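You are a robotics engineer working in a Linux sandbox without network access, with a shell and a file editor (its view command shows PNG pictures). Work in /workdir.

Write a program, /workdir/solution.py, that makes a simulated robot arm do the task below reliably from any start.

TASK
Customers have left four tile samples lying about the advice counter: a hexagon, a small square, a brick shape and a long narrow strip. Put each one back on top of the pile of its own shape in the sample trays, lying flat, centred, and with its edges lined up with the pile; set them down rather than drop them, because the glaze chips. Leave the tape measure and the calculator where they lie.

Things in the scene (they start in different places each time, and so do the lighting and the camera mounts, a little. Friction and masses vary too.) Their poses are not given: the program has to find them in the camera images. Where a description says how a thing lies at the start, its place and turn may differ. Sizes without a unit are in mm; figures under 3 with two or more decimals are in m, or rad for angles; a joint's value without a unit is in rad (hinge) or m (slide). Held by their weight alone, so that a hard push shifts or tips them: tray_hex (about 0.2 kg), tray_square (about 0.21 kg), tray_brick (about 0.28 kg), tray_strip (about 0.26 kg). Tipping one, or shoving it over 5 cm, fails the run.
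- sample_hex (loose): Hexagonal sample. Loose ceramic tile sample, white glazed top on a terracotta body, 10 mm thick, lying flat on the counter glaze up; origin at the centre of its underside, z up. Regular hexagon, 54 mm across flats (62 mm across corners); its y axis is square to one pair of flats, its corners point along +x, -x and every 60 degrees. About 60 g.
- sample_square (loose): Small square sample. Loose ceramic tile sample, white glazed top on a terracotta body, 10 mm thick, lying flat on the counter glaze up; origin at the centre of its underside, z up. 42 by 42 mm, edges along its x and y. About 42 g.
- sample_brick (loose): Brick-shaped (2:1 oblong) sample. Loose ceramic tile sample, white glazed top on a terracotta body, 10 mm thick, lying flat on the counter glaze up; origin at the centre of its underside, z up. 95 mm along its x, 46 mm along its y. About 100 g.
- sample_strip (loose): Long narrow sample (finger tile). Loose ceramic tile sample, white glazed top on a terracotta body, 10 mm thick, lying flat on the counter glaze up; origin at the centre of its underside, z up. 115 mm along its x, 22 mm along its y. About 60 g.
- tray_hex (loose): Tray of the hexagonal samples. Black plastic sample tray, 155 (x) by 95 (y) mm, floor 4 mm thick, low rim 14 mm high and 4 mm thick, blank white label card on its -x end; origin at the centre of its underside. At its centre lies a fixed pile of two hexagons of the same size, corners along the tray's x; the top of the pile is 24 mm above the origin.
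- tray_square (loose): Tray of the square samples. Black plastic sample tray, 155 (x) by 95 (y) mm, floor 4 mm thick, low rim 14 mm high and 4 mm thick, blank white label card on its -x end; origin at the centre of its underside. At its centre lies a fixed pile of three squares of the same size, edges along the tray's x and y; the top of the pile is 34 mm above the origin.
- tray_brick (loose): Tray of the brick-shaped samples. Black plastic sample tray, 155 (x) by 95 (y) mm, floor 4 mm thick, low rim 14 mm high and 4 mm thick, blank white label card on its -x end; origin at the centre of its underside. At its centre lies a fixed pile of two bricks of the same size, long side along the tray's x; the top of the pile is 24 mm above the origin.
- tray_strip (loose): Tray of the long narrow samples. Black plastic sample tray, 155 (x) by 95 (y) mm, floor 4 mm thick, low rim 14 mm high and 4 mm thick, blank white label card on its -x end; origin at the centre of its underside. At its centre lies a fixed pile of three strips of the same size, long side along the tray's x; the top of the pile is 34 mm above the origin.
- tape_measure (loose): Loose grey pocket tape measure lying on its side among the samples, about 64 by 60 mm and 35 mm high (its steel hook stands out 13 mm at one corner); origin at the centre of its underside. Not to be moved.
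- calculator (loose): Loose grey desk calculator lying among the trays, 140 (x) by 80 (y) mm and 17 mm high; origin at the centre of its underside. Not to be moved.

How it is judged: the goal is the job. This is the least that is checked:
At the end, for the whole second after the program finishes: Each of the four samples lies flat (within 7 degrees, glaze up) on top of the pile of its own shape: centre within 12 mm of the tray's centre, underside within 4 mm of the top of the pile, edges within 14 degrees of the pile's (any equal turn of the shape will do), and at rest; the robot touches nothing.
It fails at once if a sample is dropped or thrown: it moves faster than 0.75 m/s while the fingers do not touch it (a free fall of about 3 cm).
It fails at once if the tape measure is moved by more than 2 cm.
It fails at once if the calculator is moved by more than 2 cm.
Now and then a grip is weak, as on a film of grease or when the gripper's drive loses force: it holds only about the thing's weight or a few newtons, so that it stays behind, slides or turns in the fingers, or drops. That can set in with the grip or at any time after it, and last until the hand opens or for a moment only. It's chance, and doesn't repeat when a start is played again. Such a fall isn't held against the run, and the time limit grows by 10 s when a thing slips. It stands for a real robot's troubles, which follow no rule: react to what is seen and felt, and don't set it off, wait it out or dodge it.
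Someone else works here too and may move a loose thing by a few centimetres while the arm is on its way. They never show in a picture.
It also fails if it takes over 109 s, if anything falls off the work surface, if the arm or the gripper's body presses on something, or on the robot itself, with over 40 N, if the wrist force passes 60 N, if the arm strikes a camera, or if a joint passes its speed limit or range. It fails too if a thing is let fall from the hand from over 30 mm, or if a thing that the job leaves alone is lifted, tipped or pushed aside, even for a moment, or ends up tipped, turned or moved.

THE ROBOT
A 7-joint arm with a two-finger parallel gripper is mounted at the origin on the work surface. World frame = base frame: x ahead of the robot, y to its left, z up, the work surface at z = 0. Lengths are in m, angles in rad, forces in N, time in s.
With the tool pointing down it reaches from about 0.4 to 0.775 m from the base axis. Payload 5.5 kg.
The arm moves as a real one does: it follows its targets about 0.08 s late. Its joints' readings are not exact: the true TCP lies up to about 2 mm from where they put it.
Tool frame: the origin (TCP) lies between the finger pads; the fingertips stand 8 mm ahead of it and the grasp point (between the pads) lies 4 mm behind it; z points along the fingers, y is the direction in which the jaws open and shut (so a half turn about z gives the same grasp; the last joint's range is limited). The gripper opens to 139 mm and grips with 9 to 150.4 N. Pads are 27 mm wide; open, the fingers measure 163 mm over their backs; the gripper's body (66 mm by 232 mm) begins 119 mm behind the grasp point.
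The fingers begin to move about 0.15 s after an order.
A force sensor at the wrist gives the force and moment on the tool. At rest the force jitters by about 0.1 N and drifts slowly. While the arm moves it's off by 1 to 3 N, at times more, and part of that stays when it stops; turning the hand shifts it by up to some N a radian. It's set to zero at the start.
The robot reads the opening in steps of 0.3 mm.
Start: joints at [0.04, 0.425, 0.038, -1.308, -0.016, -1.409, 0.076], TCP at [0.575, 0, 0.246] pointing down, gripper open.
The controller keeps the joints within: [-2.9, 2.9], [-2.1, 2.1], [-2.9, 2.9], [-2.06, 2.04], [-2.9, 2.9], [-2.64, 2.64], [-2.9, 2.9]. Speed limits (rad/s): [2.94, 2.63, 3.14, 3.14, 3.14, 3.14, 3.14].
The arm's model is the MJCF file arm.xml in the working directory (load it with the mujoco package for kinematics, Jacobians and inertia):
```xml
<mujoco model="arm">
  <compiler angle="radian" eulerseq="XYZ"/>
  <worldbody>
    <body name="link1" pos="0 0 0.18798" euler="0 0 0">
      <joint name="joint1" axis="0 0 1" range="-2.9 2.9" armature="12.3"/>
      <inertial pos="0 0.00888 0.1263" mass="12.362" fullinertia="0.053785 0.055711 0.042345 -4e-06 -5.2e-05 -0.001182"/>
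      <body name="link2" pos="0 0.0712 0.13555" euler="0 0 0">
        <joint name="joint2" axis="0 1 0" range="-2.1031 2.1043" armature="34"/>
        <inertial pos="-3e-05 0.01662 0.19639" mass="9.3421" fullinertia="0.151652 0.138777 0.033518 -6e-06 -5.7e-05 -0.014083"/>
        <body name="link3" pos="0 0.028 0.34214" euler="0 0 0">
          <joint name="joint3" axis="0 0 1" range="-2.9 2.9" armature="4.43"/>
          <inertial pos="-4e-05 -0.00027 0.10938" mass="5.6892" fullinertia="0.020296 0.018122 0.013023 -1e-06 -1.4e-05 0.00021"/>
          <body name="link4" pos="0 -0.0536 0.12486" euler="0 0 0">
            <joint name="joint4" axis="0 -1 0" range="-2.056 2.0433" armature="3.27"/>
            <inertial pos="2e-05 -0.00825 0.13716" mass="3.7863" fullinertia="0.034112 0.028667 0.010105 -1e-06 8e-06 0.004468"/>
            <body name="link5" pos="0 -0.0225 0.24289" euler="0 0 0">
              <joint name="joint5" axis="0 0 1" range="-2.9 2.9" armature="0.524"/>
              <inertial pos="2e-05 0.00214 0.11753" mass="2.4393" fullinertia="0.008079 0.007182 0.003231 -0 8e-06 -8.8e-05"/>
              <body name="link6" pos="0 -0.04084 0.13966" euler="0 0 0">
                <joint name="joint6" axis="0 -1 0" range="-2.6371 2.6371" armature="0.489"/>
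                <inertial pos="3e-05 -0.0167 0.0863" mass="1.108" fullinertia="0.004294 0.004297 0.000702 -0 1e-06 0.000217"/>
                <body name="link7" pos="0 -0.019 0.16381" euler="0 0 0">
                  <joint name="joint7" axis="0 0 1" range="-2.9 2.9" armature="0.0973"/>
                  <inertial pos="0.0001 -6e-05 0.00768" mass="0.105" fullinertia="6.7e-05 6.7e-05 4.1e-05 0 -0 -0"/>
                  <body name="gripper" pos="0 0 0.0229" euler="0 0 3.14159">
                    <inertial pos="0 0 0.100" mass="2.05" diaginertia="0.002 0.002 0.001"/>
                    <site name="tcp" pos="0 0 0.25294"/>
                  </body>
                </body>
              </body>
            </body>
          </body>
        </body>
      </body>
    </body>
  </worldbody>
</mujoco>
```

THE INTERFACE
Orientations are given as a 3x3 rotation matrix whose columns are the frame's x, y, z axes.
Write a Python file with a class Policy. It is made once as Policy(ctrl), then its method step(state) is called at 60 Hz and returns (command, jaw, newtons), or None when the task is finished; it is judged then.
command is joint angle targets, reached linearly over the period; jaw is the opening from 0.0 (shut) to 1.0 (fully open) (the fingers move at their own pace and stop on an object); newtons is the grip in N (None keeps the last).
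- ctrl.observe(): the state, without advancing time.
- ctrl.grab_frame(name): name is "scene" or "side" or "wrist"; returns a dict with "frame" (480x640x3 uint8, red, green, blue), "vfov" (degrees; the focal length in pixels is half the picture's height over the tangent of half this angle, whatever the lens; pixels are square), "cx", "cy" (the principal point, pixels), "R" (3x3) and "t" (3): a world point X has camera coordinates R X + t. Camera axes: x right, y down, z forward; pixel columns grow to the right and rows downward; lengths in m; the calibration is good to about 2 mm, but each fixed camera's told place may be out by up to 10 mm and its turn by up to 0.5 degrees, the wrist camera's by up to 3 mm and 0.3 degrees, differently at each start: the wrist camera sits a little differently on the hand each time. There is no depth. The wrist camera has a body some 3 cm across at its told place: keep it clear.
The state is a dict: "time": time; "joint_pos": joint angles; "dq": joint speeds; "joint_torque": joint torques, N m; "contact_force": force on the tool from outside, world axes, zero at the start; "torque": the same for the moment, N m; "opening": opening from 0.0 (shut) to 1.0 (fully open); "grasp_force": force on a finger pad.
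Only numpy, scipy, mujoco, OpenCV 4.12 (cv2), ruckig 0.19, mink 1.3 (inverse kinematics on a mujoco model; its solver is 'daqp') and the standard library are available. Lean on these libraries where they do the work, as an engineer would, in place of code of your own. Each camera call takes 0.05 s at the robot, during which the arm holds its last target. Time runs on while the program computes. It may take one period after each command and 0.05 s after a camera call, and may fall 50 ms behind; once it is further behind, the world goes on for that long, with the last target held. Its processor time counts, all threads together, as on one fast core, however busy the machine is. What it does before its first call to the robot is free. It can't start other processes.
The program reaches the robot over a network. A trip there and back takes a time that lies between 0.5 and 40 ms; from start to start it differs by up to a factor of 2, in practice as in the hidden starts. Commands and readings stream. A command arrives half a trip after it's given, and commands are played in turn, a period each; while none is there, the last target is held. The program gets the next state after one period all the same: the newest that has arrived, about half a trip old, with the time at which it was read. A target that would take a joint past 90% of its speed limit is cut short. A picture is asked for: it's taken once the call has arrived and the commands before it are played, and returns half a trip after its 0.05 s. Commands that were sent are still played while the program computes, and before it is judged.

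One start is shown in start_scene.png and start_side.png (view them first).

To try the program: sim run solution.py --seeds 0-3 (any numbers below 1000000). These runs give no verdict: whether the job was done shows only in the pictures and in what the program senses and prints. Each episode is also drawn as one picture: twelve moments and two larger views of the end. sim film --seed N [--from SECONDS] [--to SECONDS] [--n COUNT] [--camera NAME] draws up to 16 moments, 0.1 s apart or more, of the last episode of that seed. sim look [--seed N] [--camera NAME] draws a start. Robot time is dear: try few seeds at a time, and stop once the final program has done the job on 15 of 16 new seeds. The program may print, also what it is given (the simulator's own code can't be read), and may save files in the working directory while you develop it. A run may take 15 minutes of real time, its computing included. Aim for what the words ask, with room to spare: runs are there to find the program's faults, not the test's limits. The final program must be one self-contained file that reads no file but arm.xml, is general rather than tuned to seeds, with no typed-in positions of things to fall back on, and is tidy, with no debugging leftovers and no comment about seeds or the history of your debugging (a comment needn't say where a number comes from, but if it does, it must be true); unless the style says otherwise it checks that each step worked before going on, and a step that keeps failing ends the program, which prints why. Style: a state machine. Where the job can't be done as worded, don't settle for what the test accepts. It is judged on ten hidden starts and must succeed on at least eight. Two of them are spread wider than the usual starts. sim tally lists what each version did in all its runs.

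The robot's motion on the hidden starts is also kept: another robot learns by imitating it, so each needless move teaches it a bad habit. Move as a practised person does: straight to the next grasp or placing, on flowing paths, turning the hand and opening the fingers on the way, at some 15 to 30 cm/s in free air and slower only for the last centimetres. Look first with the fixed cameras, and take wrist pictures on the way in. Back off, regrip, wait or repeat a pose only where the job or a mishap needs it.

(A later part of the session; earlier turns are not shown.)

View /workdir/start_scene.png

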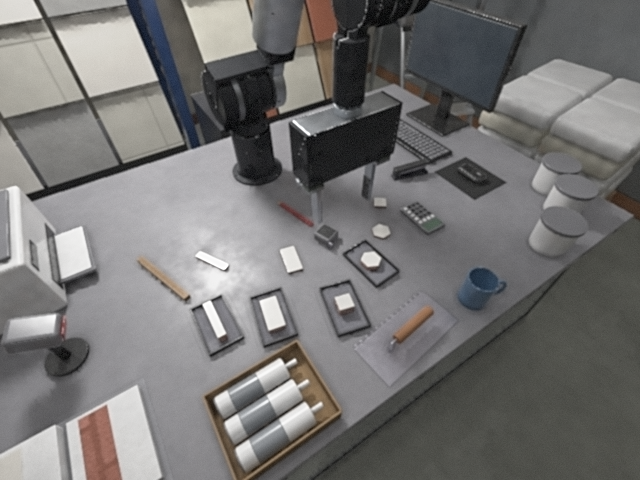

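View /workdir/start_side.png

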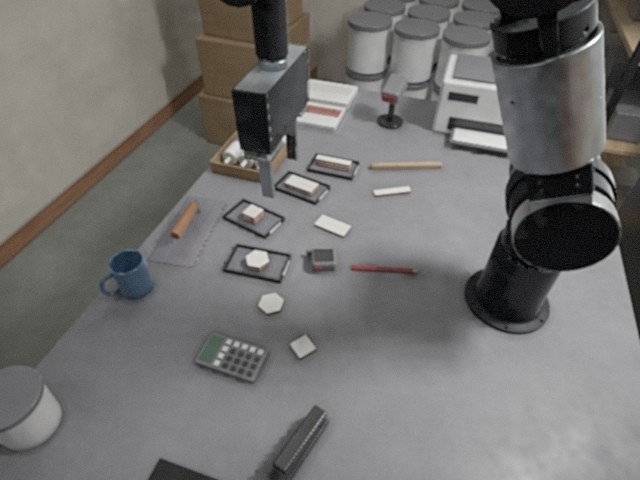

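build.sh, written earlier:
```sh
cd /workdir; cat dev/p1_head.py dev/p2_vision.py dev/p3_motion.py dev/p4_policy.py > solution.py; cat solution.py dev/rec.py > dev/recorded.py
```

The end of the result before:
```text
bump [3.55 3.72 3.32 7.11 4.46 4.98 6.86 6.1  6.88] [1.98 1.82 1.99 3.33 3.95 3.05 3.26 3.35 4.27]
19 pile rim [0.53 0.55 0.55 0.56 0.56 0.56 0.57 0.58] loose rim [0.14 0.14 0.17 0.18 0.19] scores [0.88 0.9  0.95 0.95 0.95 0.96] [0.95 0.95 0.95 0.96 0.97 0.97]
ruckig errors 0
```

```bash
cd /workdir; python - <<'E'
import sys; sys.path.insert(0,'dev'); from ed import edit
edit('dev/p2_vision.py',
 ("if rim.quality > 0.4:","if rim.quality > 0.36:"),
 ("(0.10, -0.72), (144, 288)","(0.08, -0.76), (160, 304)"),
 ("            step = np.linalg.solve(weighted @ jacobian + np.diag(freedom ** -2), weighted @ offset - moved / freedom ** 2)\n",
  "            prior = np.diag(freedom ** -2)\n            step = np.linalg.solve(weighted @ jacobian + prior, weighted @ offset - prior @ moved)\n"))
edit('dev/p3_motion.py',
 ("    slope = np.arcsin(wrist[2] / distance) - np.arccos((distance ** 2 + FOREARM ** 2 - UPPER_ARM ** 2) / (2 * distance * FOREARM))\n",
  "    bend = np.arccos((distance ** 2 + FOREARM ** 2 - UPPER_ARM ** 2) / (2 * distance * FOREARM))\n    slope = np.arcsin(wrist[2] / distance) - bend\n"))
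edit('dev/p4_policy.py',
 ('''            attitudes = [(np.eye(4), 0.0), (leaning(-roll, 0) @ to_lower_side, 0.1 + 15 * abs(roll)),
                         (inv(pose) @ pose_at(*pose[:3, 3], yaw_of(pose)) @ to_lower_side, 0.2 + 20 * norm(lean_of(pose)))]
''','''            upright = inv(pose) @ pose_at(*pose[:3, 3], yaw_of(pose))
            attitudes = [(np.eye(4), 0.0), (leaning(-roll, 0) @ to_lower_side, 0.1 + 15 * abs(roll)),
                         (upright @ to_lower_side, 0.2 + 20 * norm(lean_of(pose)))]
'''),
 (("        self.forces = collections.deque","    def step"),'''        self.now = self.hand = self.opening = self.grasp_force = None  # the latest readings
        self.forces = collections.deque(maxlen=12)  # the latest upward forces on the hand
        self.baseline = 0.0  # that force before a contact
        self.free_above = 0.0  # the height at which the fingers are clear of the last sample
        self.looks = 0  # wrist pictures taken for the present step
        self.surveys = 0

'''),
 ('''    def bump(self):
        """The sudden part of the upward force on the hand."""
        return self.forces[-1] - self.forces[0]''','''    def bumped(self):
        """Whether the upward force on the hand has jumped by more than moving explains."""
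        return self.forces[-1] - np.median(self.forces) > 9'''),
 ("        if self.bump > 12:\n            return self.fingers_blocked()","        if self.bumped:\n            return self.fingers_blocked()"),
 ("self.baseline > 4:","self.baseline > 5:"),
 (("    def neighbour_moved","    def let_go"),'''    def update_neighbours(self, view):
        """Track the other loose samples close by, and tell whether one has moved into the fingers' way."""
        job, moved = self.job, False
        for other, _ in self.queue:
            if gap(other.sample, job.sample) < 0.14 and view.judge(SAMPLE_EDGES[other.shape], other.sample).seen > 0.5:
                fit = track_sample(view, other.shape, other.sample)
                if fit and fit.quality > 0.85 and gap(fit.pose, other.sample) > MOVED:
                    other.sample, moved = fit.pose, True
        return moved and self.chosen.room(job.sample, obstacles_for(job, self.jobs)).min() < 0.005

'''),
 (("    def let_go","    # States"),""),
 (("        crowded = self.neighbour_moved","            arm.travel_to(self.gripping)\n            arm.go_to_height(job.sample[2, 3] + CL"),'''        crowded = self.update_neighbours(view)
        if moved > MOVED or crowded:
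            news = "has a new neighbour" if crowded else f"has moved by {1000 * moved:.0f} mm"
            self.say(f"the {job.shape.name} {news}")
            self.chosen = dict(plan(arm.hand, [job], self.jobs)).get(job, self.chosen)
            self.jaw = self.chosen.opening
'''),
 (("    def settle(self)","    def release"),'''    def settle(self):
        if self.bumped:
            self.arm.stop_at_height(self.hand[2, 3])
        if self.arm.height.time_left > 0:
            return None
        self.baseline = np.median(self.forces)
        self.arm.go_to_height(self.placing[2, 3] - self.slack - 0.002, TOUCH_SPEED)
        return State.TOUCH

    def touch(self):
        # An early contact may be one end of a sample that hangs askew: a firmer push sets it flat.
        needed = 3 if self.hand[2, 3] < self.placing[2, 3] + 0.003 else 8
        # A sample that slides in a weak grip gives no force to feel: the end of the move stands for it.
        if self.forces[-1] - self.baseline < needed and self.arm.height.time_left > -0.1:
            return None
        self.arm.stop_at_height(self.hand[2, 3] + 0.0007)
        self.jaw = self.chosen.width + 2 * JAW_CLEARANCE
        return State.RELEASE

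'''),
 (('''            group = None if fit else''','''            return self.retry("is not in full'''),'''            if fit:
                job.sample = fit.pose
            elif group := identify(fixed).get((job.shape, False)):
                job.sample = mean_pose(group)
            else:  # the gripper's body hides what lies further back
                job.sample = pose_at(*job.sample[:2, 3], 0, yaw_of(arm.hand)) @ pose_at(-0.05)
'''))
E
sh dev/build.sh; awk 'length>120{print FNR": "length}' solution.py; sim run solution.py --seeds 100-107
```

```text
seed 100: ran (26.06 s, 0.57 s of it while the program computed)
  peaks (forces smoothed over 0.04 s; joint_speed as a share of its limit): {'wrist_N': 13.71, 'joint_speed': 0.5}
  printed:
      5.8 s  the hexagon is on its pile, 0.5 mm and 0.2 degrees off
     11.5 s  the square is on its pile, 0.5 mm and 0.1 degrees off
     16.6 s  the brick is on its pile, 0.7 mm and 0.0 degrees off
     23.9 s  the strip is on its pile, 0.4 mm and 0.2 degrees off
     24.7 s  all four samples are on their piles
seed 101: ran (23.27 s, 0.47 s of it while the program computed)
  peaks (forces smoothed over 0.04 s; joint_speed as a share of its limit): {'wrist_N': 22.14, 'joint_speed': 0.63}
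  printed:
      4.9 s  the brick is on its pile, 0.5 mm and 0.1 degrees off
      9.8 s  the strip is on its pile, 1.0 mm and 0.2 degrees off
     15.6 s  the square is on its pile, 0.7 mm and 0.8 degrees off
     21.0 s  the hexagon is on its pile, 0.4 mm and 0.0 degrees off
     21.9 s  all four samples are on their piles
seed 102: ran (23.74 s, 0.53 s of it while the program computed)
  peaks (forces smoothed over 0.04 s; joint_speed as a share of its limit): {'wrist_N': 20.58, 'joint_speed': 0.61}; upsets: ['sample_hex was moved 26 mm at 3.5 s']
  printed:
      6.0 s  the square is on its pile, 0.9 mm and 0.0 degrees off
      7.5 s  the hexagon has moved by 27 mm
     11.3 s  the hexagon is on its pile, 0.7 mm and 0.1 degrees off
     16.5 s  the brick is on its pile, 1.0 mm and 0.1 degrees off
     21.6 s  the strip is on its pile, 0.2 mm and 0.3 degrees off
     22.3 s  all four samples are on their piles
seed 103: ran (27.32 s, 0.47 s of it while the program computed)
  peaks (forces smoothed over 0.04 s; joint_speed as a share of its limit): {'wrist_N': 23.16, 'joint_speed': 0.39}; upsets: ['sample_hex was moved 18 mm at 6.5 s']
  printed:
      8.9 s  the brick is on its pile, 0.3 mm and 0.0 degrees off
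     10.6 s  the hexagon has moved by 14 mm
     14.8 s  the hexagon is on its pile, 0.1 mm and 0.0 degrees off
     20.2 s  the square is on its pile, 0.5 mm and 0.1 degrees off
     25.1 s  the strip is on its pile, 0.7 mm and 0.0 degrees off
     25.9 s  all four samples are on their piles
seed 104: ran (25.85 s, 0.38 s of it while the program computed)
  peaks (forces smoothed over 0.04 s; joint_speed as a share of its limit): {'wrist_N': 20.04, 'joint_speed': 0.4}
  printed:
      5.8 s  the square is on its pile, 0.6 mm and 0.2 degrees off
     12.9 s  the strip is on its pile, 0.1 mm and 0.1 degrees off
     19.1 s  the brick is on its pile, 0.1 mm and 0.1 degrees off
     23.6 s  the hexagon is on its pile, 0.4 mm and 0.0 degrees off
     24.4 s  all four samples are on their piles
seed 105: ran (25.5 s, 0.45 s of it while the program computed)
  peaks (forces smoothed over 0.04 s; joint_speed as a share of its limit): {'wrist_N': 19.62, 'joint_speed': 0.55}; upsets: ['sample_hex was moved 29 mm at 1.5 s']
  printed:
      5.3 s  the brick is on its pile, 0.5 mm and 0.7 degrees off
     11.3 s  the strip is on its pile, 0.5 mm and 0.4 degrees off
     12.5 s  the hexagon has moved by 30 mm
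     17.6 s  the hexagon is on its pile, 0.7 mm and 0.9 degrees off
     23.3 s  the square is on its pile, 1.2 mm and 1.0 degrees off
     24.1 s  all four samples are on their piles
seed 106: ran (24.62 s, 0.55 s of it while the program computed)
  peaks (forces smoothed over 0.04 s; joint_speed as a share of its limit): {'wrist_N': 20.27, 'joint_speed': 0.42}
  printed:
      5.1 s  the square is on its pile, 0.4 mm and 0.6 degrees off
     11.2 s  the brick is on its pile, 0.5 mm and 0.0 degrees off
     17.2 s  the hexagon is on its pile, 0.3 mm and 0.0 degrees off
     22.4 s  the strip is on its pile, 0.7 mm and 0.2 degrees off
     23.2 s  all four samples are on their piles
seed 107: ran (24.33 s, 0.5 s of it while the program computed)
  peaks (forces smoothed over 0.04 s; joint_speed as a share of its limit): {'wrist_N': 22.6, 'joint_speed': 0.48}
  printed:
      5.0 s  the square is on its pile, 0.5 mm and 0.5 degrees off
     10.2 s  the strip is on its pile, 0.4 mm and 0.1 degrees off
     16.3 s  the brick is on its pile, 0.8 mm and 0.2 degrees off
     22.1 s  the hexagon is on its pile, 0.4 mm and 0.3 degrees off
     22.9 s  all four samples are on their piles
seed 100 drawn, picture: /workdir/pics/film_39_100.png
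seed 101 drawn, picture: /workdir/pics/film_39_101.png
seed 102 drawn, picture: /workdir/pics/film_39_102.png
seed 103 drawn, picture: /workdir/pics/film_39_103.png
seed 104 drawn, picture: /workdir/pics/film_39_104.png
seed 105 drawn, picture: /workdir/pics/film_39_105.png
seed 106 drawn, picture: /workdir/pics/film_39_106.png
seed 107 drawn, picture: /workdir/pics/film_39_107.png
8 run
```

```bash
cd /workdir; cat > dev/ends.py <<'E'
import sys,cv2,numpy as np
ims=[cv2.imread(f) for f in sys.argv[1:]]
t=[np.hstack([cv2.resize(i[675+130:675+330,150:400],(200,160)),cv2.resize(i[520:640,930:1140],(280,160),interpolation=cv2.INTER_CUBIC)]) for i in ims]
t=[np.vstack([cv2.resize(i[675+90:675+380,680:1050],(480,376),interpolation=cv2.INTER_CUBIC),a]) for i,a in zip(ims,t)]
t+=[t[0]*0]*(-len(t)%4)
cv2.imwrite('pics/ends.png',np.vstack([np.hstack(t[k:k+4]) for k in range(0,len(t),4)]))
E
python dev/ends.py pics/film_39_10?.png
cat > dev/slip.py <<'E'


_Base = Policy
class Policy(_Base):
    t0 = None
    def step(s, st):
        st = dict(st); j = s.job; fresh = j is not None and j.tries == 0; n = j and j.shape.name
        if fresh and n == 'square' and s.state is State.GRIP: st['grasp_force'] = 2.0
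        if fresh and s.t0 is None and ((n == 'strip' and s.state is State.LIFT) or (n == 'brick' and s.state is State.LIFT and s.arm.z > 0.004)
                                       or (n == 'hexagon' and s.state is State.SETTLE)):
            s.t0 = st['time']
        if s.t0 is not None:
            st['opening'] = 0.0 if st['time'] - s.t0 > (0.6 if n == 'brick' else 0.3) else s.chosen.width / JAW_SPAN
        out = super().step(st)
        if s.t0 is not None:
            if s.job.tries: s.t0 = None
            out = out[0], s.chosen.opening / JAW_SPAN, out[2]
        return out
E
cat solution.py dev/slip.py > dev/slip_test.py; sim run dev/slip_test.py --seeds 14-15
```

View /workdir/pics/ends.png

```text
seed 14: ran (36.84 s, 0.63 s of it while the program computed)
  peaks (forces smoothed over 0.04 s; joint_speed as a share of its limit): {'wrist_N': 22.75, 'joint_speed': 0.42}
  printed:
      4.8 s  the hexagon slipped from the fingers
     10.8 s  the hexagon is on its pile, 0.3 mm and 0.0 degrees off
     13.6 s  the square is held too weakly
     17.2 s  the square is on its pile, 0.8 mm and 0.2 degrees off
     20.1 s  the strip stayed behind
     25.2 s  the strip is on its pile, 0.4 mm and 0.1 degrees off
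     28.2 s  the brick slipped from the fingers
     34.6 s  the brick is on its pile, 0.7 mm and 0.0 degrees off
     35.4 s  all four samples are on their piles
seed 15: ran (37.98 s, 0.61 s of it while the program computed)
  peaks (forces smoothed over 0.04 s; joint_speed as a share of its limit): {'wrist_N': 22.33, 'joint_speed': 0.56}
  printed:
      3.5 s  the brick slipped from the fingers
      9.0 s  the brick is on its pile, 0.2 mm and 0.3 degrees off
     12.2 s  the strip stayed behind
     16.2 s  the strip is on its pile, 0.1 mm and 0.1 degrees off
     19.2 s  the square is held too weakly
     23.7 s  the square is on its pile, 0.1 mm and 0.5 degrees off
     29.8 s  the hexagon slipped from the fingers
     35.7 s  the hexagon is on its pile, 0.3 mm and 0.0 degrees off
     36.6 s  all four samples are on their piles
seed 14 drawn, picture: /workdir/pics/film_41_14.png
seed 15 drawn, picture: /workdir/pics/film_41_15.png
2 run
```

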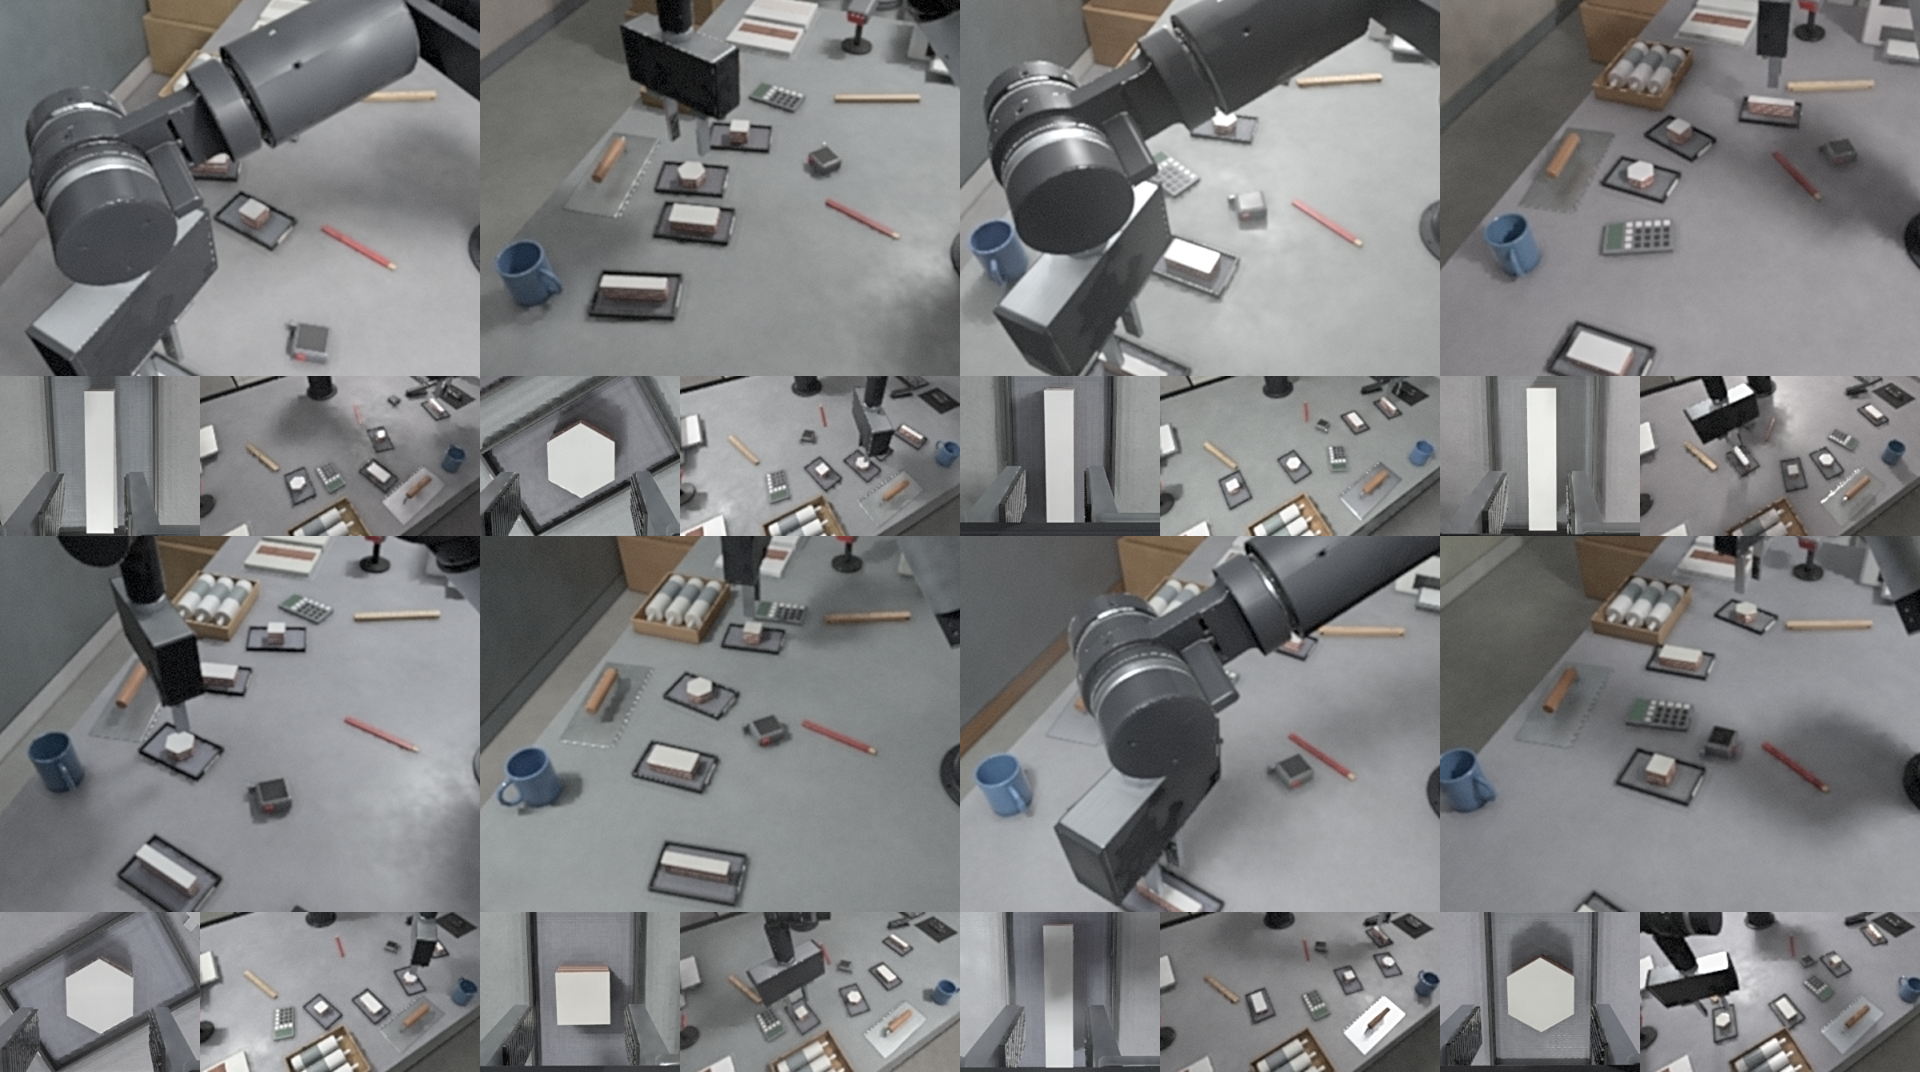

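```bash
cd /workdir; sed -n '1,/^# -* planning/p' solution.py | head -c 29000
```

```bash
cd /workdir; sed -n '1,/^# -* planning/p' solution.py | tail -c +29001; python - <<'E'
import ast,re
s=open('/workdir/solution.py').read(); t=ast.parse(s)
names=[n.name for n in ast.walk(t) if isinstance(n,(ast.FunctionDef,ast.ClassDef))]+[x.id for n in t.body if isinstance(n,ast.Assign) for x in ast.walk(n) if isinstance(x,ast.Name) and isinstance(x.ctx,ast.Store)]
print('used once:',[n for n in names if len(re.findall(r'\b'+n+r'\b',s))<2])
E
```

```text
"""Put four loose tile samples back on the piles in their trays.

The fixed cameras find the samples and the trays; wrist pictures taken on the
way in correct each grasp and each placing. Policy is the state machine.

Poses are 4x4 matrices. A thing's frame is the one of the task description.
The hand frame lies midway between the fingertips, with z up the fingers, y
along the jaws and x towards the wrist camera.
"""
import collections
import functools
import itertools
from dataclasses import dataclass, field, replace
from enum import Enum, auto

import numpy as np
import cv2
import mink
import mujoco
import ruckig
from numpy.linalg import inv, norm
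from scipy import ndimage
from scipy.spatial.transform import Rotation

cv2.setNumThreads(1)

DT = 1 / 60

# Things
THICKNESS = 0.010
TRAY_SIZE = np.array([0.155, 0.095])
RIM_WIDTH, RIM_HEIGHT, TRAY_FLOOR = 0.004, 0.014, 0.004
CLUTTER_HEIGHT = 0.035  # of the tape measure, the tallest thing among the samples

# Robot
JAW_SPAN = 0.139
FINGER_WIDTH, FINGER_THICKNESS = 0.027, 0.012
BODY_SIZE, BODY_START = (0.066, 0.232), 0.131
TCP_IN_HAND = np.array([[1, 0, 0, 0], [0, -1, 0, 0], [0, 0, -1, 0.008], [0, 0, 0, 1.0]])
SHOULDER_HEIGHT, UPPER_ARM, FOREARM, WRIST_TO_TIPS = 0.324, 0.467, 0.383, 0.448
REACH = (0.34, 0.80)
INNER_RADIUS = 0.43  # paths that would come nearer to the base are bent outwards
MAX_TWIST, MAX_LEAN = 2.3, 0.65

# Motion. Heights are those of the fingertips.
TRAVEL_SPEED, TURN_SPEED, LIFT_SPEED = 0.26, 1.7, 0.20
MAX_JOINT_SPEED = 2.3
FEEL_SPEED, TOUCH_SPEED = 0.012, 0.008
CRUISE_HEIGHT, CARRY_HEIGHT, SEARCH_HEIGHT = 0.085, 0.072, 0.15
LOOK_HEIGHT = 0.058  # above the grip, where the wrist picture of a sample is taken
CHECK_HEIGHT = 0.026  # above the placing, where the wrist picture of a tray is taken

# Gripping
TIP_HEIGHT = 0.003  # above the underside of a gripped sample
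JAW_CLEARANCE = 0.008  # between each open finger and the sample
GRIP_FORCE = 16.0
MAX_TRIES = 5
MOVED = 0.012  # a larger correction is checked with a second picture


# ---------------------------------------------------------------- geometry

def pose_at(x=0.0, y=0.0, z=0.0, yaw=0.0):
    c, s = np.cos(yaw), np.sin(yaw)
    return np.array([[c, -s, 0, x], [s, c, 0, y], [0, 0, 1, z], [0, 0, 0, 1]])


def yaw_of(pose):
    return np.arctan2(pose[1, 0] - pose[0, 1], pose[0, 0] + pose[1, 1])


def leaning(x, y):
    """A turn about a horizontal axis, given as a rotation vector."""
    pose = np.eye(4)
    pose[:3, :3] = Rotation.from_rotvec([x, y, 0]).as_matrix()
    return pose


def lean_of(pose):
    """The rotation vector that is left of a pose's turn once its yaw is taken out."""
    return Rotation.from_matrix((pose @ pose_at(yaw=-yaw_of(pose)))[:3, :3]).as_rotvec()[:2]


def leaned_pose(position, yaw, lean):
    return pose_at(*position) @ leaning(*lean) @ pose_at(yaw=yaw)


def wrap(angle, period=2 * np.pi):
    return (angle + period / 2) % period - period / 2


def transform(pose, points):
    return points @ pose[:3, :3].T + pose[:3, 3]


def gap(a, b):
    """Horizontal distance between two poses."""
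    return np.hypot(*(a[:2, 3] - b[:2, 3]))


def rectangle(length, width):
    return np.array([[1, 1], [-1, 1], [-1, -1], [1, -1]]) * [length / 2, width / 2]


def hexagon(across_flats):
    angles = np.arange(6) * np.pi / 3
    return np.c_[np.cos(angles), np.sin(angles)] * across_flats / np.sqrt(3)


def prism(outline, bottom, top):
    return np.array([[x, y, z] for x, y in outline for z in (bottom, top)])


@dataclass(frozen=True, eq=False)
class Shape:
    name: str
    outline: np.ndarray
    symmetry: int
    pile_top: float

    @property
    def period(self):
        return 2 * np.pi / self.symmetry

    @property
    def turns(self):
        """The turns that leave the shape as it is."""
        return [pose_at(yaw=k * self.period) for k in range(self.symmetry)]

    def covers(self, points, margin=0.0):
        """Which of some points, in the shape's frame, lie over it and at least margin from its edge."""
        sides = np.roll(self.outline, -1, axis=0) - self.outline
        normals = sides[:, ::-1] * [1, -1] / norm(sides, axis=1, keepdims=True)
        return (points[:, :2] @ normals.T < (self.outline * normals).sum(axis=1) - margin).all(axis=1)

    @property
    def length(self):
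        return np.ptp(self.outline[:, 0])

    @property
    def width(self):
        return np.ptp(self.outline[:, 1])


SHAPES = (
    Shape("hexagon", hexagon(0.054), 6, 0.024),
    Shape("square", rectangle(0.042, 0.042), 4, 0.034),
    Shape("brick", rectangle(0.095, 0.046), 2, 0.024),
    Shape("strip", rectangle(0.115, 0.022), 2, 0.034),
)


# ------------------------------------------------------------------ vision

@dataclass
class Edges:
    """Points along a thing's edges, each with the direction in which it gets darker."""
    points: np.ndarray
    normals: np.ndarray
    sides: np.ndarray
    weights: np.ndarray
    shaded: bool = False  # whether shadows may wipe out a side's contrast, or reverse it

    @classmethod
    def around(cls, outline, z, spacing=0.003, darker=1, weight=1.0):
        points, normals, sides = [], [], []
        for side, (a, b) in enumerate(zip(outline, np.roll(outline, -1, axis=0))):
            length = norm(b - a)
            along = (b - a) / length
            for s in np.linspace(0.003, length - 0.003, round(length / spacing)):
                points.append([*(a + s * along), z])
                normals.append([darker * along[1], -darker * along[0], 0])
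                sides.append(side)
        return cls(np.array(points), np.array(normals), np.array(sides), np.full(len(sides), weight))

    def __add__(self, other):
        return Edges(np.r_[self.points, other.points], np.r_[self.normals, other.normals],
                     np.r_[self.sides, other.sides + self.sides.max() + 1],
                     np.r_[self.weights, other.weights])


SAMPLE_EDGES = {shape: Edges.around(shape.outline, THICKNESS) for shape in SHAPES}
# Between the fingers, a sample in their shadow may be darker than what lies below.
SHADED_EDGES = {shape: replace(edges, shaded=True) for shape, edges in SAMPLE_EDGES.items()}
PILE_EDGES = {shape: Edges.around(shape.outline, shape.pile_top) for shape in SHAPES}
# Shadows blur the rim, so it counts for less than the glaze.
RIM_EDGES = (Edges.around(rectangle(*TRAY_SIZE), RIM_HEIGHT, 0.006, darker=-1, weight=0.1)
             + Edges.around(rectangle(*(TRAY_SIZE - 2 * RIM_WIDTH)), RIM_HEIGHT, 0.006, weight=0.1))

BLOOM = 0.35  # pixels by which the light side of an edge spreads in a picture

# How far a fit may stray from its first guess: x, y, z, roll, pitch, yaw.
LYING_FLAT = np.array([0.02, 0.02, 1e-6, 1e-5, 1e-5, 0.5])
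LYING_LEVEL = np.array([0.02, 0.02, 0.02, 1e-5, 1e-5, 0.5])
LYING_ANYHOW = np.array([0.02, 0.02, 0.02, 0.3, 0.3, 0.5])
FIRMLY_HELD = np.array([0.01, 0.005, 0.001, 1e-5, 1e-5, 1e-5])
LOOSELY_HELD = np.array([0.01, 0.005, 0.002, 1e-5, 0.2, 1e-5])


@dataclass
class Fit:
    pose: np.ndarray
    quality: float  # 0 to 1: how well the edges in sight match the picture
    seen: float  # share of the edges that is in sight


class View:
    """A picture, its camera, and the part of it that nothing known hides."""

    def __init__(self, shot, hand=None):
        self.rgb = shot["frame"]
        self.hand = hand
        height, width = self.rgb.shape[:2]
        self.focal = height / 2 / np.tan(np.radians(shot["vfov"]) / 2)
        self.K = np.array([[self.focal, 0, shot["cx"]], [0, self.focal, shot["cy"]], [0, 0, 1]])
        self.R = np.asarray(shot["R"])
        self.position = -self.R.T @ shot["t"]
        # The least of the three colours is high on the glaze and low on terracotta and wood.
        red, green, blue = cv2.split(self.rgb)
        self.white = cv2.GaussianBlur(cv2.min(cv2.min(red, green), blue).astype(np.float32), (0, 0), 0.7)
        self.clear = np.zeros((height, width), np.uint8)
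        self.clear[4:-4, 4:-4] = 1

    @property
    def pose(self):
        return np.r_[np.c_[self.R.T, self.position], [[0, 0, 0, 1]]]

    def project(self, points):
        pixels = (points - self.position) @ (self.K @ self.R).T
        return pixels[:, :2] / np.maximum(pixels[:, 2:], 0.01)

    def hide(self, pose, corners):
        hull = cv2.convexHull(self.project(transform(pose, corners)).round().astype(np.int32))
        cv2.fillConvexPoly(self.clear, hull, 0)

    def hide_gripper_body(self):
        self.hide(self.hand, prism(rectangle(*BODY_SIZE), BODY_START, BODY_START + 0.07))

    def hide_fingers(self, opening, margin):
        finger = rectangle(FINGER_WIDTH + 2 * margin, FINGER_THICKNESS + 2 * margin)
        for side in (-1, 1):
            self.hide(self.hand, prism(finger + [0, side * (opening + FINGER_THICKNESS) / 2], 0, BODY_START))

    @staticmethod
    def read(image, pixels, method=cv2.INTER_LINEAR):
        grid = pixels.astype(np.float32).reshape(len(pixels), -1, 2)
        return cv2.remap(image, grid, None, method).reshape(pixels.shape[:-1] + image.shape[2:])

    def in_sight(self, pixels):
        return self.read(self.clear, pixels, cv2.INTER_NEAREST) > 0

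    def slopes(self, corner, size, cell, z):
        """Map of the plane at height z: the way in which it gets darker, near unit length on clear edges."""
        plane = np.c_[[cell, 0, 0], [0, cell, 0], [*corner, z] - self.position]
        white, clear = (cv2.warpPerspective(image, self.K @ self.R @ plane, size,
                                            flags=cv2.INTER_LINEAR | cv2.WARP_INVERSE_MAP)
                        for image in (self.white, self.clear))
        level = np.log(cv2.GaussianBlur(white, (0, 0), 0.8) + 10)
        slope = -np.dstack([cv2.Sobel(level, -1, 1, 0, scale=1 / 8), cv2.Sobel(level, -1, 0, 1, scale=1 / 8)])
        return slope * (cv2.erode(clear, None) / np.sqrt((slope ** 2).sum(axis=2) + 0.03 ** 2))[..., None]

    def rim(self, tray):
        """The edges of the dark band that a tray's rim makes: a wall in sight adds to it down to its foot."""
        points = RIM_EDGES.points.copy()
        facing = ((transform(inv(tray), self.position) - points) * RIM_EDGES.normals).sum(axis=1) < 0
        points[facing, 2] = np.where(RIM_EDGES.sides[facing] < 4, 0, TRAY_FLOOR)
        return replace(RIM_EDGES, points=points)

    def match(self, edges, pose, reach):
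        """Look for each edge point within reach pixels along its normal.

        Returns the edge's offset in pixels, its clarity from 0 to 1, whether it is in sight,
        and the offset's derivative by a move of the pose.
        """
        points = transform(pose, edges.points)
        pixels = self.project(points)
        along = np.cross([0, 0, 1], edges.normals) @ pose[:3, :3].T
        tangent = self.project(points + 0.001 * along) - pixels
        normal = np.c_[-tangent[:, 1], tangent[:, 0]] / norm(tangent, axis=1, keepdims=True)
        visible = self.in_sight(pixels + 2 * normal) & self.in_sight(pixels - 2 * normal)

        steps = np.arange(-reach - 1.5, reach + 1.6, 0.5)
        profile = self.read(self.white, pixels[:, None] + steps[:, None] * normal[:, None])
        drop = (profile[:, :-4] - profile[:, 4:]) / (profile.max(axis=1, keepdims=True) + 10)
        if edges.shaded:
            drop = np.maximum(drop, -0.5 * drop)
        steps = steps[2:-2]
        peak = np.argmax((drop * (1 - 0.4 * (steps / reach) ** 2))[:, 1:-1], axis=1) + 1
        before, top, after = (drop[np.arange(len(peak)), peak + k] for k in (-1, 0, 1))
        between = (after - before) / np.maximum(2 * (2 * top - before - after), 1e-6)
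        offset = steps[peak] + 0.5 * np.clip(between, -1, 1) - BLOOM
        clarity = np.clip((top - 0.02) / 0.05, 0, 1)

        local = (points - self.position) @ self.R.T
        by_point = np.c_[normal, -(normal * local[:, :2]).sum(axis=1) / local[:, 2]]
        by_point = (by_point * self.focal / local[:, 2:]) @ self.R @ pose[:3, :3]
        return offset, clarity, visible, np.c_[by_point, np.cross(edges.points, by_point)]

    def judge(self, edges, pose, tolerance=1.5):
        offset, clarity, visible, _ = self.match(edges, pose, 3)
        score = clarity * np.exp(-0.5 * (offset / tolerance) ** 2)
        sides = [score[visible & (edges.sides == k)] for k in np.unique(edges.sides)]
        sides = [side.mean() for side in sides if len(side) >= 3]
        if len(sides) < 2:
            return Fit(pose, 0.0, visible.mean())
        mean = score[visible].mean()
        return Fit(pose, mean if edges.shaded else 0.7 * mean + 0.3 * min(sides), visible.mean())

    def refine(self, edges, pose, freedom, reaches):
        """Robust Gauss-Newton fit of a thing's edges, one step for each of the narrowing reaches."""
        moved = np.zeros(6)
        for reach in reaches:
            offset, clarity, visible, jacobian = self.match(edges, pose, reach)
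            weighted = jacobian.T * edges.weights * clarity * visible / (1 + (2 * offset / reach) ** 2)
            prior = np.diag(freedom ** -2)
            step = np.linalg.solve(weighted @ jacobian + prior, weighted @ offset - prior @ moved)
            moved += step
            pose = pose @ mink.SE3.exp(step).as_matrix()
        return pose

    def fit(self, edges, guess, freedom=LYING_FLAT, reaches=(6, 4, 3, 2, 2)):
        return self.judge(edges, self.refine(edges, guess, freedom, reaches))

    def fit_rim(self, tray, reaches):
        return self.judge(self.rim(tray), self.refine(self.rim(tray), tray, LYING_FLAT, reaches), 2.5)

    def glaze(self, edges, pose):
        """0 to 1: how evenly white the face inside an outline is."""
        inside = np.concatenate([edges.points[::2] * [k, k, 1] for k in (0.2, 0.55)])
        pixels = self.project(transform(pose, inside))
        pixels = pixels[self.in_sight(pixels)]
        if len(pixels) < 4:
            return 0.0
        colours = self.read(self.rgb, pixels).astype(float)
        uneven = colours.mean(axis=1).std() / (colours.mean() + 1)
        tint = np.ptp(colours.mean(axis=0)) / (colours.mean() + 1)
        return np.clip(1.5 - uneven / 0.15, 0, 1) * np.clip(2 - tint / 0.15, 0, 1)

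    def slide(self, pose, top, new_top):
        """Where a thing stands if the face that was taken to be at height top is at new_top."""
        stretch = (self.position[2] - new_top) / (self.position[2] - top)
        return pose_at(*(self.position[:2] + stretch * (pose[:2, 3] - self.position[:2])), 0, yaw_of(pose))


def search(slopes, layers, corner, cell, yaws, count):
    """The best few (x, y, yaw) for a thing, given a slope map for each level layer of its edges."""
    half = int(max(norm(layer.points[:, :2], axis=1).max() for layer in layers) / cell) + 2
    stack, scores = np.dstack(slopes), []
    for yaw in yaws:
        turn = pose_at(yaw=yaw)[:2, :2].T
        template = np.zeros((2 * half + 1, 2 * half + 1, 2 * len(layers)), np.float32)
        for k, layer in enumerate(layers):
            columns, rows = (np.round(layer.points[:, :2] @ turn / cell).astype(int) + half).T
            np.add.at(template[..., 2 * k:2 * k + 2], (rows, columns), layer.normals[:, :2] @ turn / len(rows))
        scores.append(cv2.matchTemplate(stack, template, cv2.TM_CCORR))
    scores = np.array(scores)
    best = scores.max(axis=0)
    rows, columns = np.nonzero(best == ndimage.maximum_filter(best, int(0.02 / cell) | 1))
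    order = np.argsort(-best[rows, columns])[:count]
    return [(corner[0] + (c + half) * cell, corner[1] + (r + half) * cell, yaws[scores[:, r, c].argmax()])
            for r, c in zip(rows[order], columns[order])]


def search_near(view, layers, guess, distance, turn):
    """Likely level poses for a thing that has moved by up to distance and turned by up to turn."""
    cell = 0.0035
    radius = max(norm(layer.points[:, :2], axis=1).max() for layer in layers)
    corner, size = guess[:2, 3] - distance - radius - 2 * cell, int(2 * (distance + radius) / cell) + 5
    slopes = [view.slopes(corner, (size, size), cell, guess[2, 3] + layer.points[0, 2]) for layer in layers]
    yaws = yaw_of(guess) + np.linspace(-turn, turn, 2 * round(turn * radius / 0.007) + 1)
    return [pose_at(x, y, guess[2, 3], yaw) for x, y, yaw in search(slopes, layers, corner, cell, yaws, 4)]


@dataclass
class Sighting:
    shape: Shape
    is_pile: bool
    pose: np.ndarray
    score: float
    view: View


def sightings(view):
    """All that looks like a loose sample, or like a pile within a rim, in one fixed picture."""
    corner, size, cell, z = (0.08, -0.76), (160, 304), 0.005, 0.02
    slopes = view.slopes(corner, size, cell, z)
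    for shape in SHAPES:
        edges = SAMPLE_EDGES[shape]
        yaws = np.linspace(0, shape.period, round(shape.period * shape.length / 0.016), endpoint=False)
        for x, y, yaw in search([slopes], [edges], corner, cell, yaws, 8):
            guess = view.slide(pose_at(x, y, 0, yaw), z, THICKNESS)
            if not REACH[0] < np.hypot(x, y) < REACH[1] or view.glaze(edges, guess) < 0.3:
                continue
            loose = view.fit(edges, guess, reaches=(2, 2, 2))
            if loose.quality < 0.7 or loose.seen < 0.6:
                continue
            trust = view.glaze(edges, loose.pose) * loose.seen ** 0.3
            pile = view.fit(PILE_EDGES[shape], view.slide(loose.pose, THICKNESS, shape.pile_top), reaches=(2, 2))
            trays = [pile.pose @ turn for turn in shape.turns[:shape.symmetry // 2]]
            rim = max((view.judge(view.rim(tray), tray) for tray in trays), key=lambda fit: fit.quality)
            if rim.quality > 0.36:
                yield Sighting(shape, True, rim.pose, trust * pile.quality, view)
            else:
                yield Sighting(shape, False, loose.pose, trust * loose.quality, view)


def identify(views):
    """Map (shape, is pile) to the sightings of that thing, at most one from each picture."""
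    things = {}
    for new in sorted((s for view in views for s in sightings(view)), key=lambda s: -s.score):
        key = new.shape, new.is_pile
        here = [k for k, group in things.items() if gap(group[0].pose, new.pose) < 0.042]
        if not here and key not in things and new.score > 0.8:
            things[key] = [new]
        elif key in here and all(old.view is not new.view for old in things[key]):
            things[key].append(new)
    return things


def mean_pose(group):
    return pose_at(*np.mean([s.pose[:3, 3] for s in group], axis=0), yaw_of(group[0].pose))


def track_sample(view, shape, guess):
    """A sample near its last known pose in a wrist picture, or None."""
    if guess[2, 3] > TRAY_FLOOR / 2:
        # Off the counter its own pile may be right beside it, so a wider search could mistake the two.
        fit = view.fit(SHADED_EDGES[shape], guess, reaches=(6, 4, 3, 2))
        return fit if fit.quality > 0.6 else None
    edges = SAMPLE_EDGES[shape]
    fit = view.fit(edges, guess, reaches=(16, 10, 6, 3, 2))
    if fit.quality < 0.8 or fit.seen < 0.45:
        poses = search_near(view, [edges], guess, 0.065, min(shape.period / 2, 0.7))
        fit = max([fit] + [view.fit(edges, pose) for pose in poses], key=lambda f: f.quality * (f.seen > 0.35))
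    return fit if fit.quality > 0.7 and fit.seen > 0.35 else None


def track_tray(view, shape, guess):
    """A tray near its last known pose in a wrist picture, or None. Its seen share is that of the pile."""
    def fit_from(start, reaches):
        pose = view.refine(PILE_EDGES[shape] + view.rim(start), start, LYING_FLAT, reaches)
        pile, rim = view.judge(PILE_EDGES[shape], pose), view.judge(view.rim(pose), pose, 2.5)
        share = min(pile.seen, 0.5) if pile.seen > 0.3 else 0.0
        return Fit(pose, share * pile.quality + (1 - share) * min(1, rim.quality / 0.7), pile.seen)

    fit = fit_from(guess, (14, 10, 6, 3, 2))
    if fit.quality < 0.7:
        poses = search_near(view, [PILE_EDGES[shape], RIM_EDGES], guess, 0.06, 0.5)
        fit = max([fit] + [fit_from(pose, (8, 5, 3, 2)) for pose in poses], key=lambda f: f.quality)
    return fit if fit.quality > 0.55 else None


def track_held(view, shape, held):
    """The held sample's pose in the hand, which may have slid or turned about the jaws' axis, or None."""
    edges = SHADED_EDGES[shape]
    firm = view.fit(edges, view.hand @ held, FIRMLY_HELD, (8, 5, 3, 2))
    if firm.quality < 0.6:
        starts = [view.hand @ pose_at(z=0.005) @ leaning(0, pitch) @ pose_at(shift, 0, -0.005) @ held
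                  for shift, pitch in itertools.product((0, -0.01, 0.01), (0, -0.25, 0.25, -0.5, 0.5))]
        fits = [view.fit(edges, start, LOOSELY_HELD, (10, 5, 3, 2)) for start in starts]
        loose = max(fits, key=lambda fit: fit.quality * (fit.seen > 0.3))
        if loose.quality > max(0.7, firm.quality + 0.2):
            return inv(view.hand) @ loose.pose
    if firm.quality < 0.5:
        return None
    # The picture tells the height less well than the grip did.
    return pose_at(*((inv(view.hand) @ firm.pose)[:2, 3] - held[:2, 3])) @ held


def find_fallen(wrist, fixed, shape, guess, support):
    """The fit of a sample that has come to rest anyhow near guess, or None.

    support(points) gives the height of the counter or of the tray below each point.
    """
    edges = SAMPLE_EDGES[shape]
    underside = np.mgrid[-0.06:0.06:0.002, -0.03:0.03:0.002, 0:1].reshape(3, -1).T
    underside = underside[shape.covers(underside, 0.002)]
    found = []
    for z in (0.0, 0.022):
        for start in search_near(wrist, [edges], pose_at(*guess[:2, 3], z), 0.11, shape.period / 2):
            rough = wrist.fit(edges, start, LYING_ANYHOW, (12, 8, 5, 3, 2))
            if rough.quality < 0.45 or rough.seen < 0.5:
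                continue
            level = pose_at(*rough.pose[:3, 3], yaw_of(rough.pose))
            poses = [wrist.refine(edges, level, LYING_LEVEL, (6, 4, 3, 2))]
            for lean in ((0.35, 0), (-0.35, 0), (0, 0.35), (0, -0.35)):
                leaned = wrist.refine(edges, level @ leaning(*lean), LYING_FLAT + [0, 0, 0.02, 0.05, 0.05, 0], (8, 4))
                poses.append(wrist.refine(edges, leaned, LYING_ANYHOW, (4, 3, 2, 2)))
            for pose in poses:
                fit, points = wrist.judge(edges, pose, 0.8), transform(pose, underside)
                below = support(points)
                air = (points[:, 2] - below).min()
                # Only away from the trays can it rest on something unknown. The bare pile comes out as sunk in.
                if fit.quality < 0.55 or air < -0.005 or air > (0.005 if below.mean() > 0.002 else CLUTTER_HEIGHT):
                    continue
                if air < 0.005:
                    ray = pose[:3, 3] - wrist.position
                    fit.pose = pose_at(*(-air * ray / ray[2])) @ pose
                from_aside = np.mean([max(0.5, view.fit(edges, fit.pose, reaches=(2, 2)).quality) for view in fixed])
                simplicity = 0.06 * (pose is poses[0]) + 0.1 * (air < 0.005)
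                found.append((fit.quality + 0.5 * from_aside + 0.2 * fit.seen + simplicity, fit))
    return max(found, key=lambda candidate: candidate[0], default=(0, None))[1]


def looks_disturbed(fixed, shape, tray):
    """Whether the fixed pictures show a tray without its sample squarely on the pile."""
    seated, bare, tray_in_sight = [], [], False
    for view in fixed:
        rim = view.fit_rim(tray, (4, 3, 2, 2))
        top = view.fit(SAMPLE_EDGES[shape], tray @ pose_at(z=shape.pile_top), reaches=(4, 3, 2, 2))
        tray_in_sight |= rim.quality > 0.7 and top.seen > 0.9
        if top.quality > 0.7 and top.seen > 0.5 and abs(wrap(yaw_of(top.pose) - yaw_of(tray))) < 0.14:
            centre = pose_at(*(tray[:2, 3] + rim.pose[:2, 3]) / 2)
            seated.append(gap(top.pose, centre))
            bare.append(gap(view.slide(top.pose, shape.pile_top + THICKNESS, shape.pile_top), centre))
    return min(seated) > 0.006 or norm(bare) < norm(seated) if seated else tray_in_sight


def clutter_around(shape, seen_from):
    """Points near a sample, in its frame, where the counter is not bare.

    seen_from lists fixed pictures, each with the sample's pose as that picture has it.
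    """
    cell, size = 0.002, 120
    axis = (np.arange(size) - size / 2) * cell
    grid = np.c_[np.tile(axis, size), np.repeat(axis, size), np.zeros(size * size)]
    # A spot is taken only if it looks so from every side: the rest is parallax.
    taken, known = np.ones((size, size), bool), np.zeros((size, size), bool)
    for view, pose in seen_from:
        pixels = view.project(transform(pose, grid) + [0, 0, 0.005]).reshape(size, size, 2)
        colours = cv2.GaussianBlur(view.read(view.rgb, pixels), (0, 0), 0.8)
        level = np.log(colours + np.float32(10))
        change = level - np.log(cv2.medianBlur(colours, 61) + np.float32(10))
        outlines = cv2.morphologyEx(level, cv2.MORPH_GRADIENT, None).max(axis=2) > 0.10
        odd = outlines | (np.ptp(change, axis=2) > 0.12) | (np.abs(change).max(axis=2) > 0.2)
        taken &= ndimage.binary_closing(odd, np.ones((5, 5))) | ~view.in_sight(pixels)
        known |= view.in_sight(pixels)
    outside = np.ones((size, size), np.uint8)
    cv2.fillConvexPoly(outside, np.round(shape.outline / cell + size / 2).astype(np.int32), 0)
    beyond_own_shadow = ndimage.distance_transform_edt(outside) * cell > 0.013
    return grid[ndimage.binary_opening(taken & known & beyond_own_shadow).ravel()]


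# ------------------------------------------------------------------ motion

class Profile:
    """A jerk-limited motion of some axes that can be given a new target at any moment."""

    def __init__(self, position):
        count = len(position)
        self.position, self.velocity, self.acceleration = np.array(position), np.zeros(count), np.zeros(count)
        self.planner, self.trajectory = ruckig.Ruckig(count), ruckig.Trajectory(count)
        self.clock = self.duration = 0.0

    @property
    def time_left(self):
        return self.duration - self.clock

    def aim(self, target, speed, acceleration, jerk, end_speed=0.0, duration=0.0):
        count = len(self.position)
        request = ruckig.InputParameter(count)
        request.current_position, request.current_velocity = list(self.position), list(self.velocity)
        request.current_acceleration = list(self.acceleration)
        request.target_position, request.target_velocity = list(target), [end_speed] * count
        request.max_velocity, request.max_acceleration, request.max_jerk = list(speed), list(acceleration), list(jerk)
        request.synchronization = ruckig.Synchronization.Phase
        request.minimum_duration = max(duration, DT)
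        self.planner.calculate(request, self.trajectory)
        self.clock, self.duration = 0.0, self.trajectory.duration

    def advance(self):
        if self.duration > 0:
            self.clock += DT
            self.position, self.velocity, self.acceleration = map(np.array, self.trajectory.at_time(self.clock))


def twist_of(hand):
    """The hand's turn away from facing straight out, which the last joint has to provide."""
    return wrap(yaw_of(hand) - np.arctan2(hand[1, 3], hand[0, 3]))


def heading_of(hand):
    """The hand's yaw, counted the way round that the last joint can go."""
    return np.arctan2(hand[1, 3], hand[0, 3]) + twist_of(hand)


def may_lean(hand):
    """Whether the arm can give the hand its lean with neither the elbow nor the wrist near straight."""
    lean = norm(lean_of(hand))
    if lean < 0.05 or lean > MAX_LEAN:
        return lean < 0.05
    wrist = transform(hand, np.array([0, 0, WRIST_TO_TIPS])) - [0, 0, SHOULDER_HEIGHT]
    distance = norm(wrist)
    if not 0.45 < distance < 0.82:
        return False
    bend = np.arccos((distance ** 2 + FOREARM ** 2 - UPPER_ARM ** 2) / (2 * distance * FOREARM))
    slope = np.arcsin(wrist[2] / distance) - bend
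    forearm = np.r_[np.cos(slope) * wrist[:2] / norm(wrist[:2]), np.sin(slope)]
    return -forearm @ hand[:3, 2] < np.cos(0.35)


def travel_axes(hand):
    return np.array([*hand[:2, 3], heading_of(hand), *lean_of(hand)])


class Arm:
    """Moves the hand. Travel over the counter and height are separate profiles that overlap into arcs."""

    def __init__(self):
        model = mujoco.MjModel.from_xml_path("arm.xml")
        model.joint("joint4").range[1] = -0.3  # the elbow must never straighten and flip over
        self.commanded, self.measured = mink.Configuration(model), mink.Configuration(model)
        self.hand_task = mink.FrameTask("tcp", "site", position_cost=1.0, orientation_cost=0.3)
        self.elbow_task = mink.PostureTask(model, cost=[0, 0, 0.01, 0, 0, 0, 0])
        self.limits = [mink.ConfigurationLimit(model, min_distance_from_limits=0.03),
                       mink.VelocityLimit(model, {f"joint{k}": MAX_JOINT_SPEED for k in range(1, 8)})]
        self.travel = self.height = None
        self.elbow = self.inner_radius = 0.0

    def start(self, joints):
        se
```

```text
lf.commanded.update(joints)
        hand = self.hand_at(joints)
        self.travel, self.height = Profile(travel_axes(hand)), Profile([hand[2, 3]])
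        self.elbow = joints[2]

    def hand_at(self, joints):
        self.measured.update(joints)
        return self.measured.get_transform_frame_to_world("tcp", "site").as_matrix() @ inv(TCP_IN_HAND)

    @property
    def z(self):
        return self.height.position[0]

    @property
    def hand(self):
        """The commanded pose of the hand."""
        x, y, yaw, *lean = self.travel.position
        inside = max(0.0, self.inner_radius - np.hypot(x, y))
        outwards = 1 + inside ** 3 / (inside ** 2 + 0.03 ** 2) / np.hypot(x, y)
        return leaned_pose([outwards * x, outwards * y, self.z], yaw, lean)

    def travel_to(self, hand, speed=TRAVEL_SPEED, duration=0.0):
        target, here = travel_axes(hand), self.hand[:2, 3]
        target[:2] *= np.clip(norm(target[:2]), *REACH) / norm(target[:2])
        self.travel.position[:2] = here
        self.inner_radius = min(INNER_RADIUS, norm(here), norm(target[:2]))
        way = np.abs(target[:2] - here)
        share = np.maximum(way / max(norm(way), 1e-6), 0.7)
        self.travel.aim(target, [*(speed * share), TURN_SPEED, 0.5, 0.5],
                        [*(0.7 * share), 5, 3, 3], [*(6 * share), 35, 20, 20], duration=duration)

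    def go_to_height(self, z, speed=LIFT_SPEED, acceleration=0.8, end_speed=0.0, duration=0.0):
        self.height.aim([z], [speed], [acceleration], [6.0], end_speed, duration)

    def stop_at_height(self, z):
        self.height = Profile([z])

    def ease(self):
        """The arm slows while a picture is taken: go on from that speed, not with a jolt back to the old one."""
        for profile in (self.travel, self.height):
            profile.velocity, profile.acceleration = 0.65 * profile.velocity, 0 * profile.acceleration

    def advance(self):
        """The joint targets for the next period."""
        self.travel.advance()
        self.height.advance()
        # Close to the base the elbow swings aside, which keeps its joint off the limit.
        hand = self.hand
        swing = -0.12 * np.logaddexp(0, (0.44 - 0.3 * self.z - norm(hand[:2, 3])) / 0.015)
        self.elbow += 0.2 * (swing - self.elbow)
        self.elbow_task.set_target(np.array([0, 0, self.elbow, 0, 0, 0, 0]))
        self.hand_task.set_target(mink.SE3.from_matrix(hand @ TCP_IN_HAND))
        for _ in range(2):
            speeds = mink.solve_ik(self.commanded, [self.hand_task, self.elbow_task], DT / 2, "daqp",
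                                   damping=1e-6, limits=self.limits)
            self.commanded.integrate_inplace(speeds, DT / 2)
        return self.commanded.q


# ---------------------------------------------------------------- planning
used once: ['__add__', 'survey', 'approach', 'sink', 'descend', 'reopen', 'lift', 'carry', 'settle', 'release', 'recover', 'withdraw']
```

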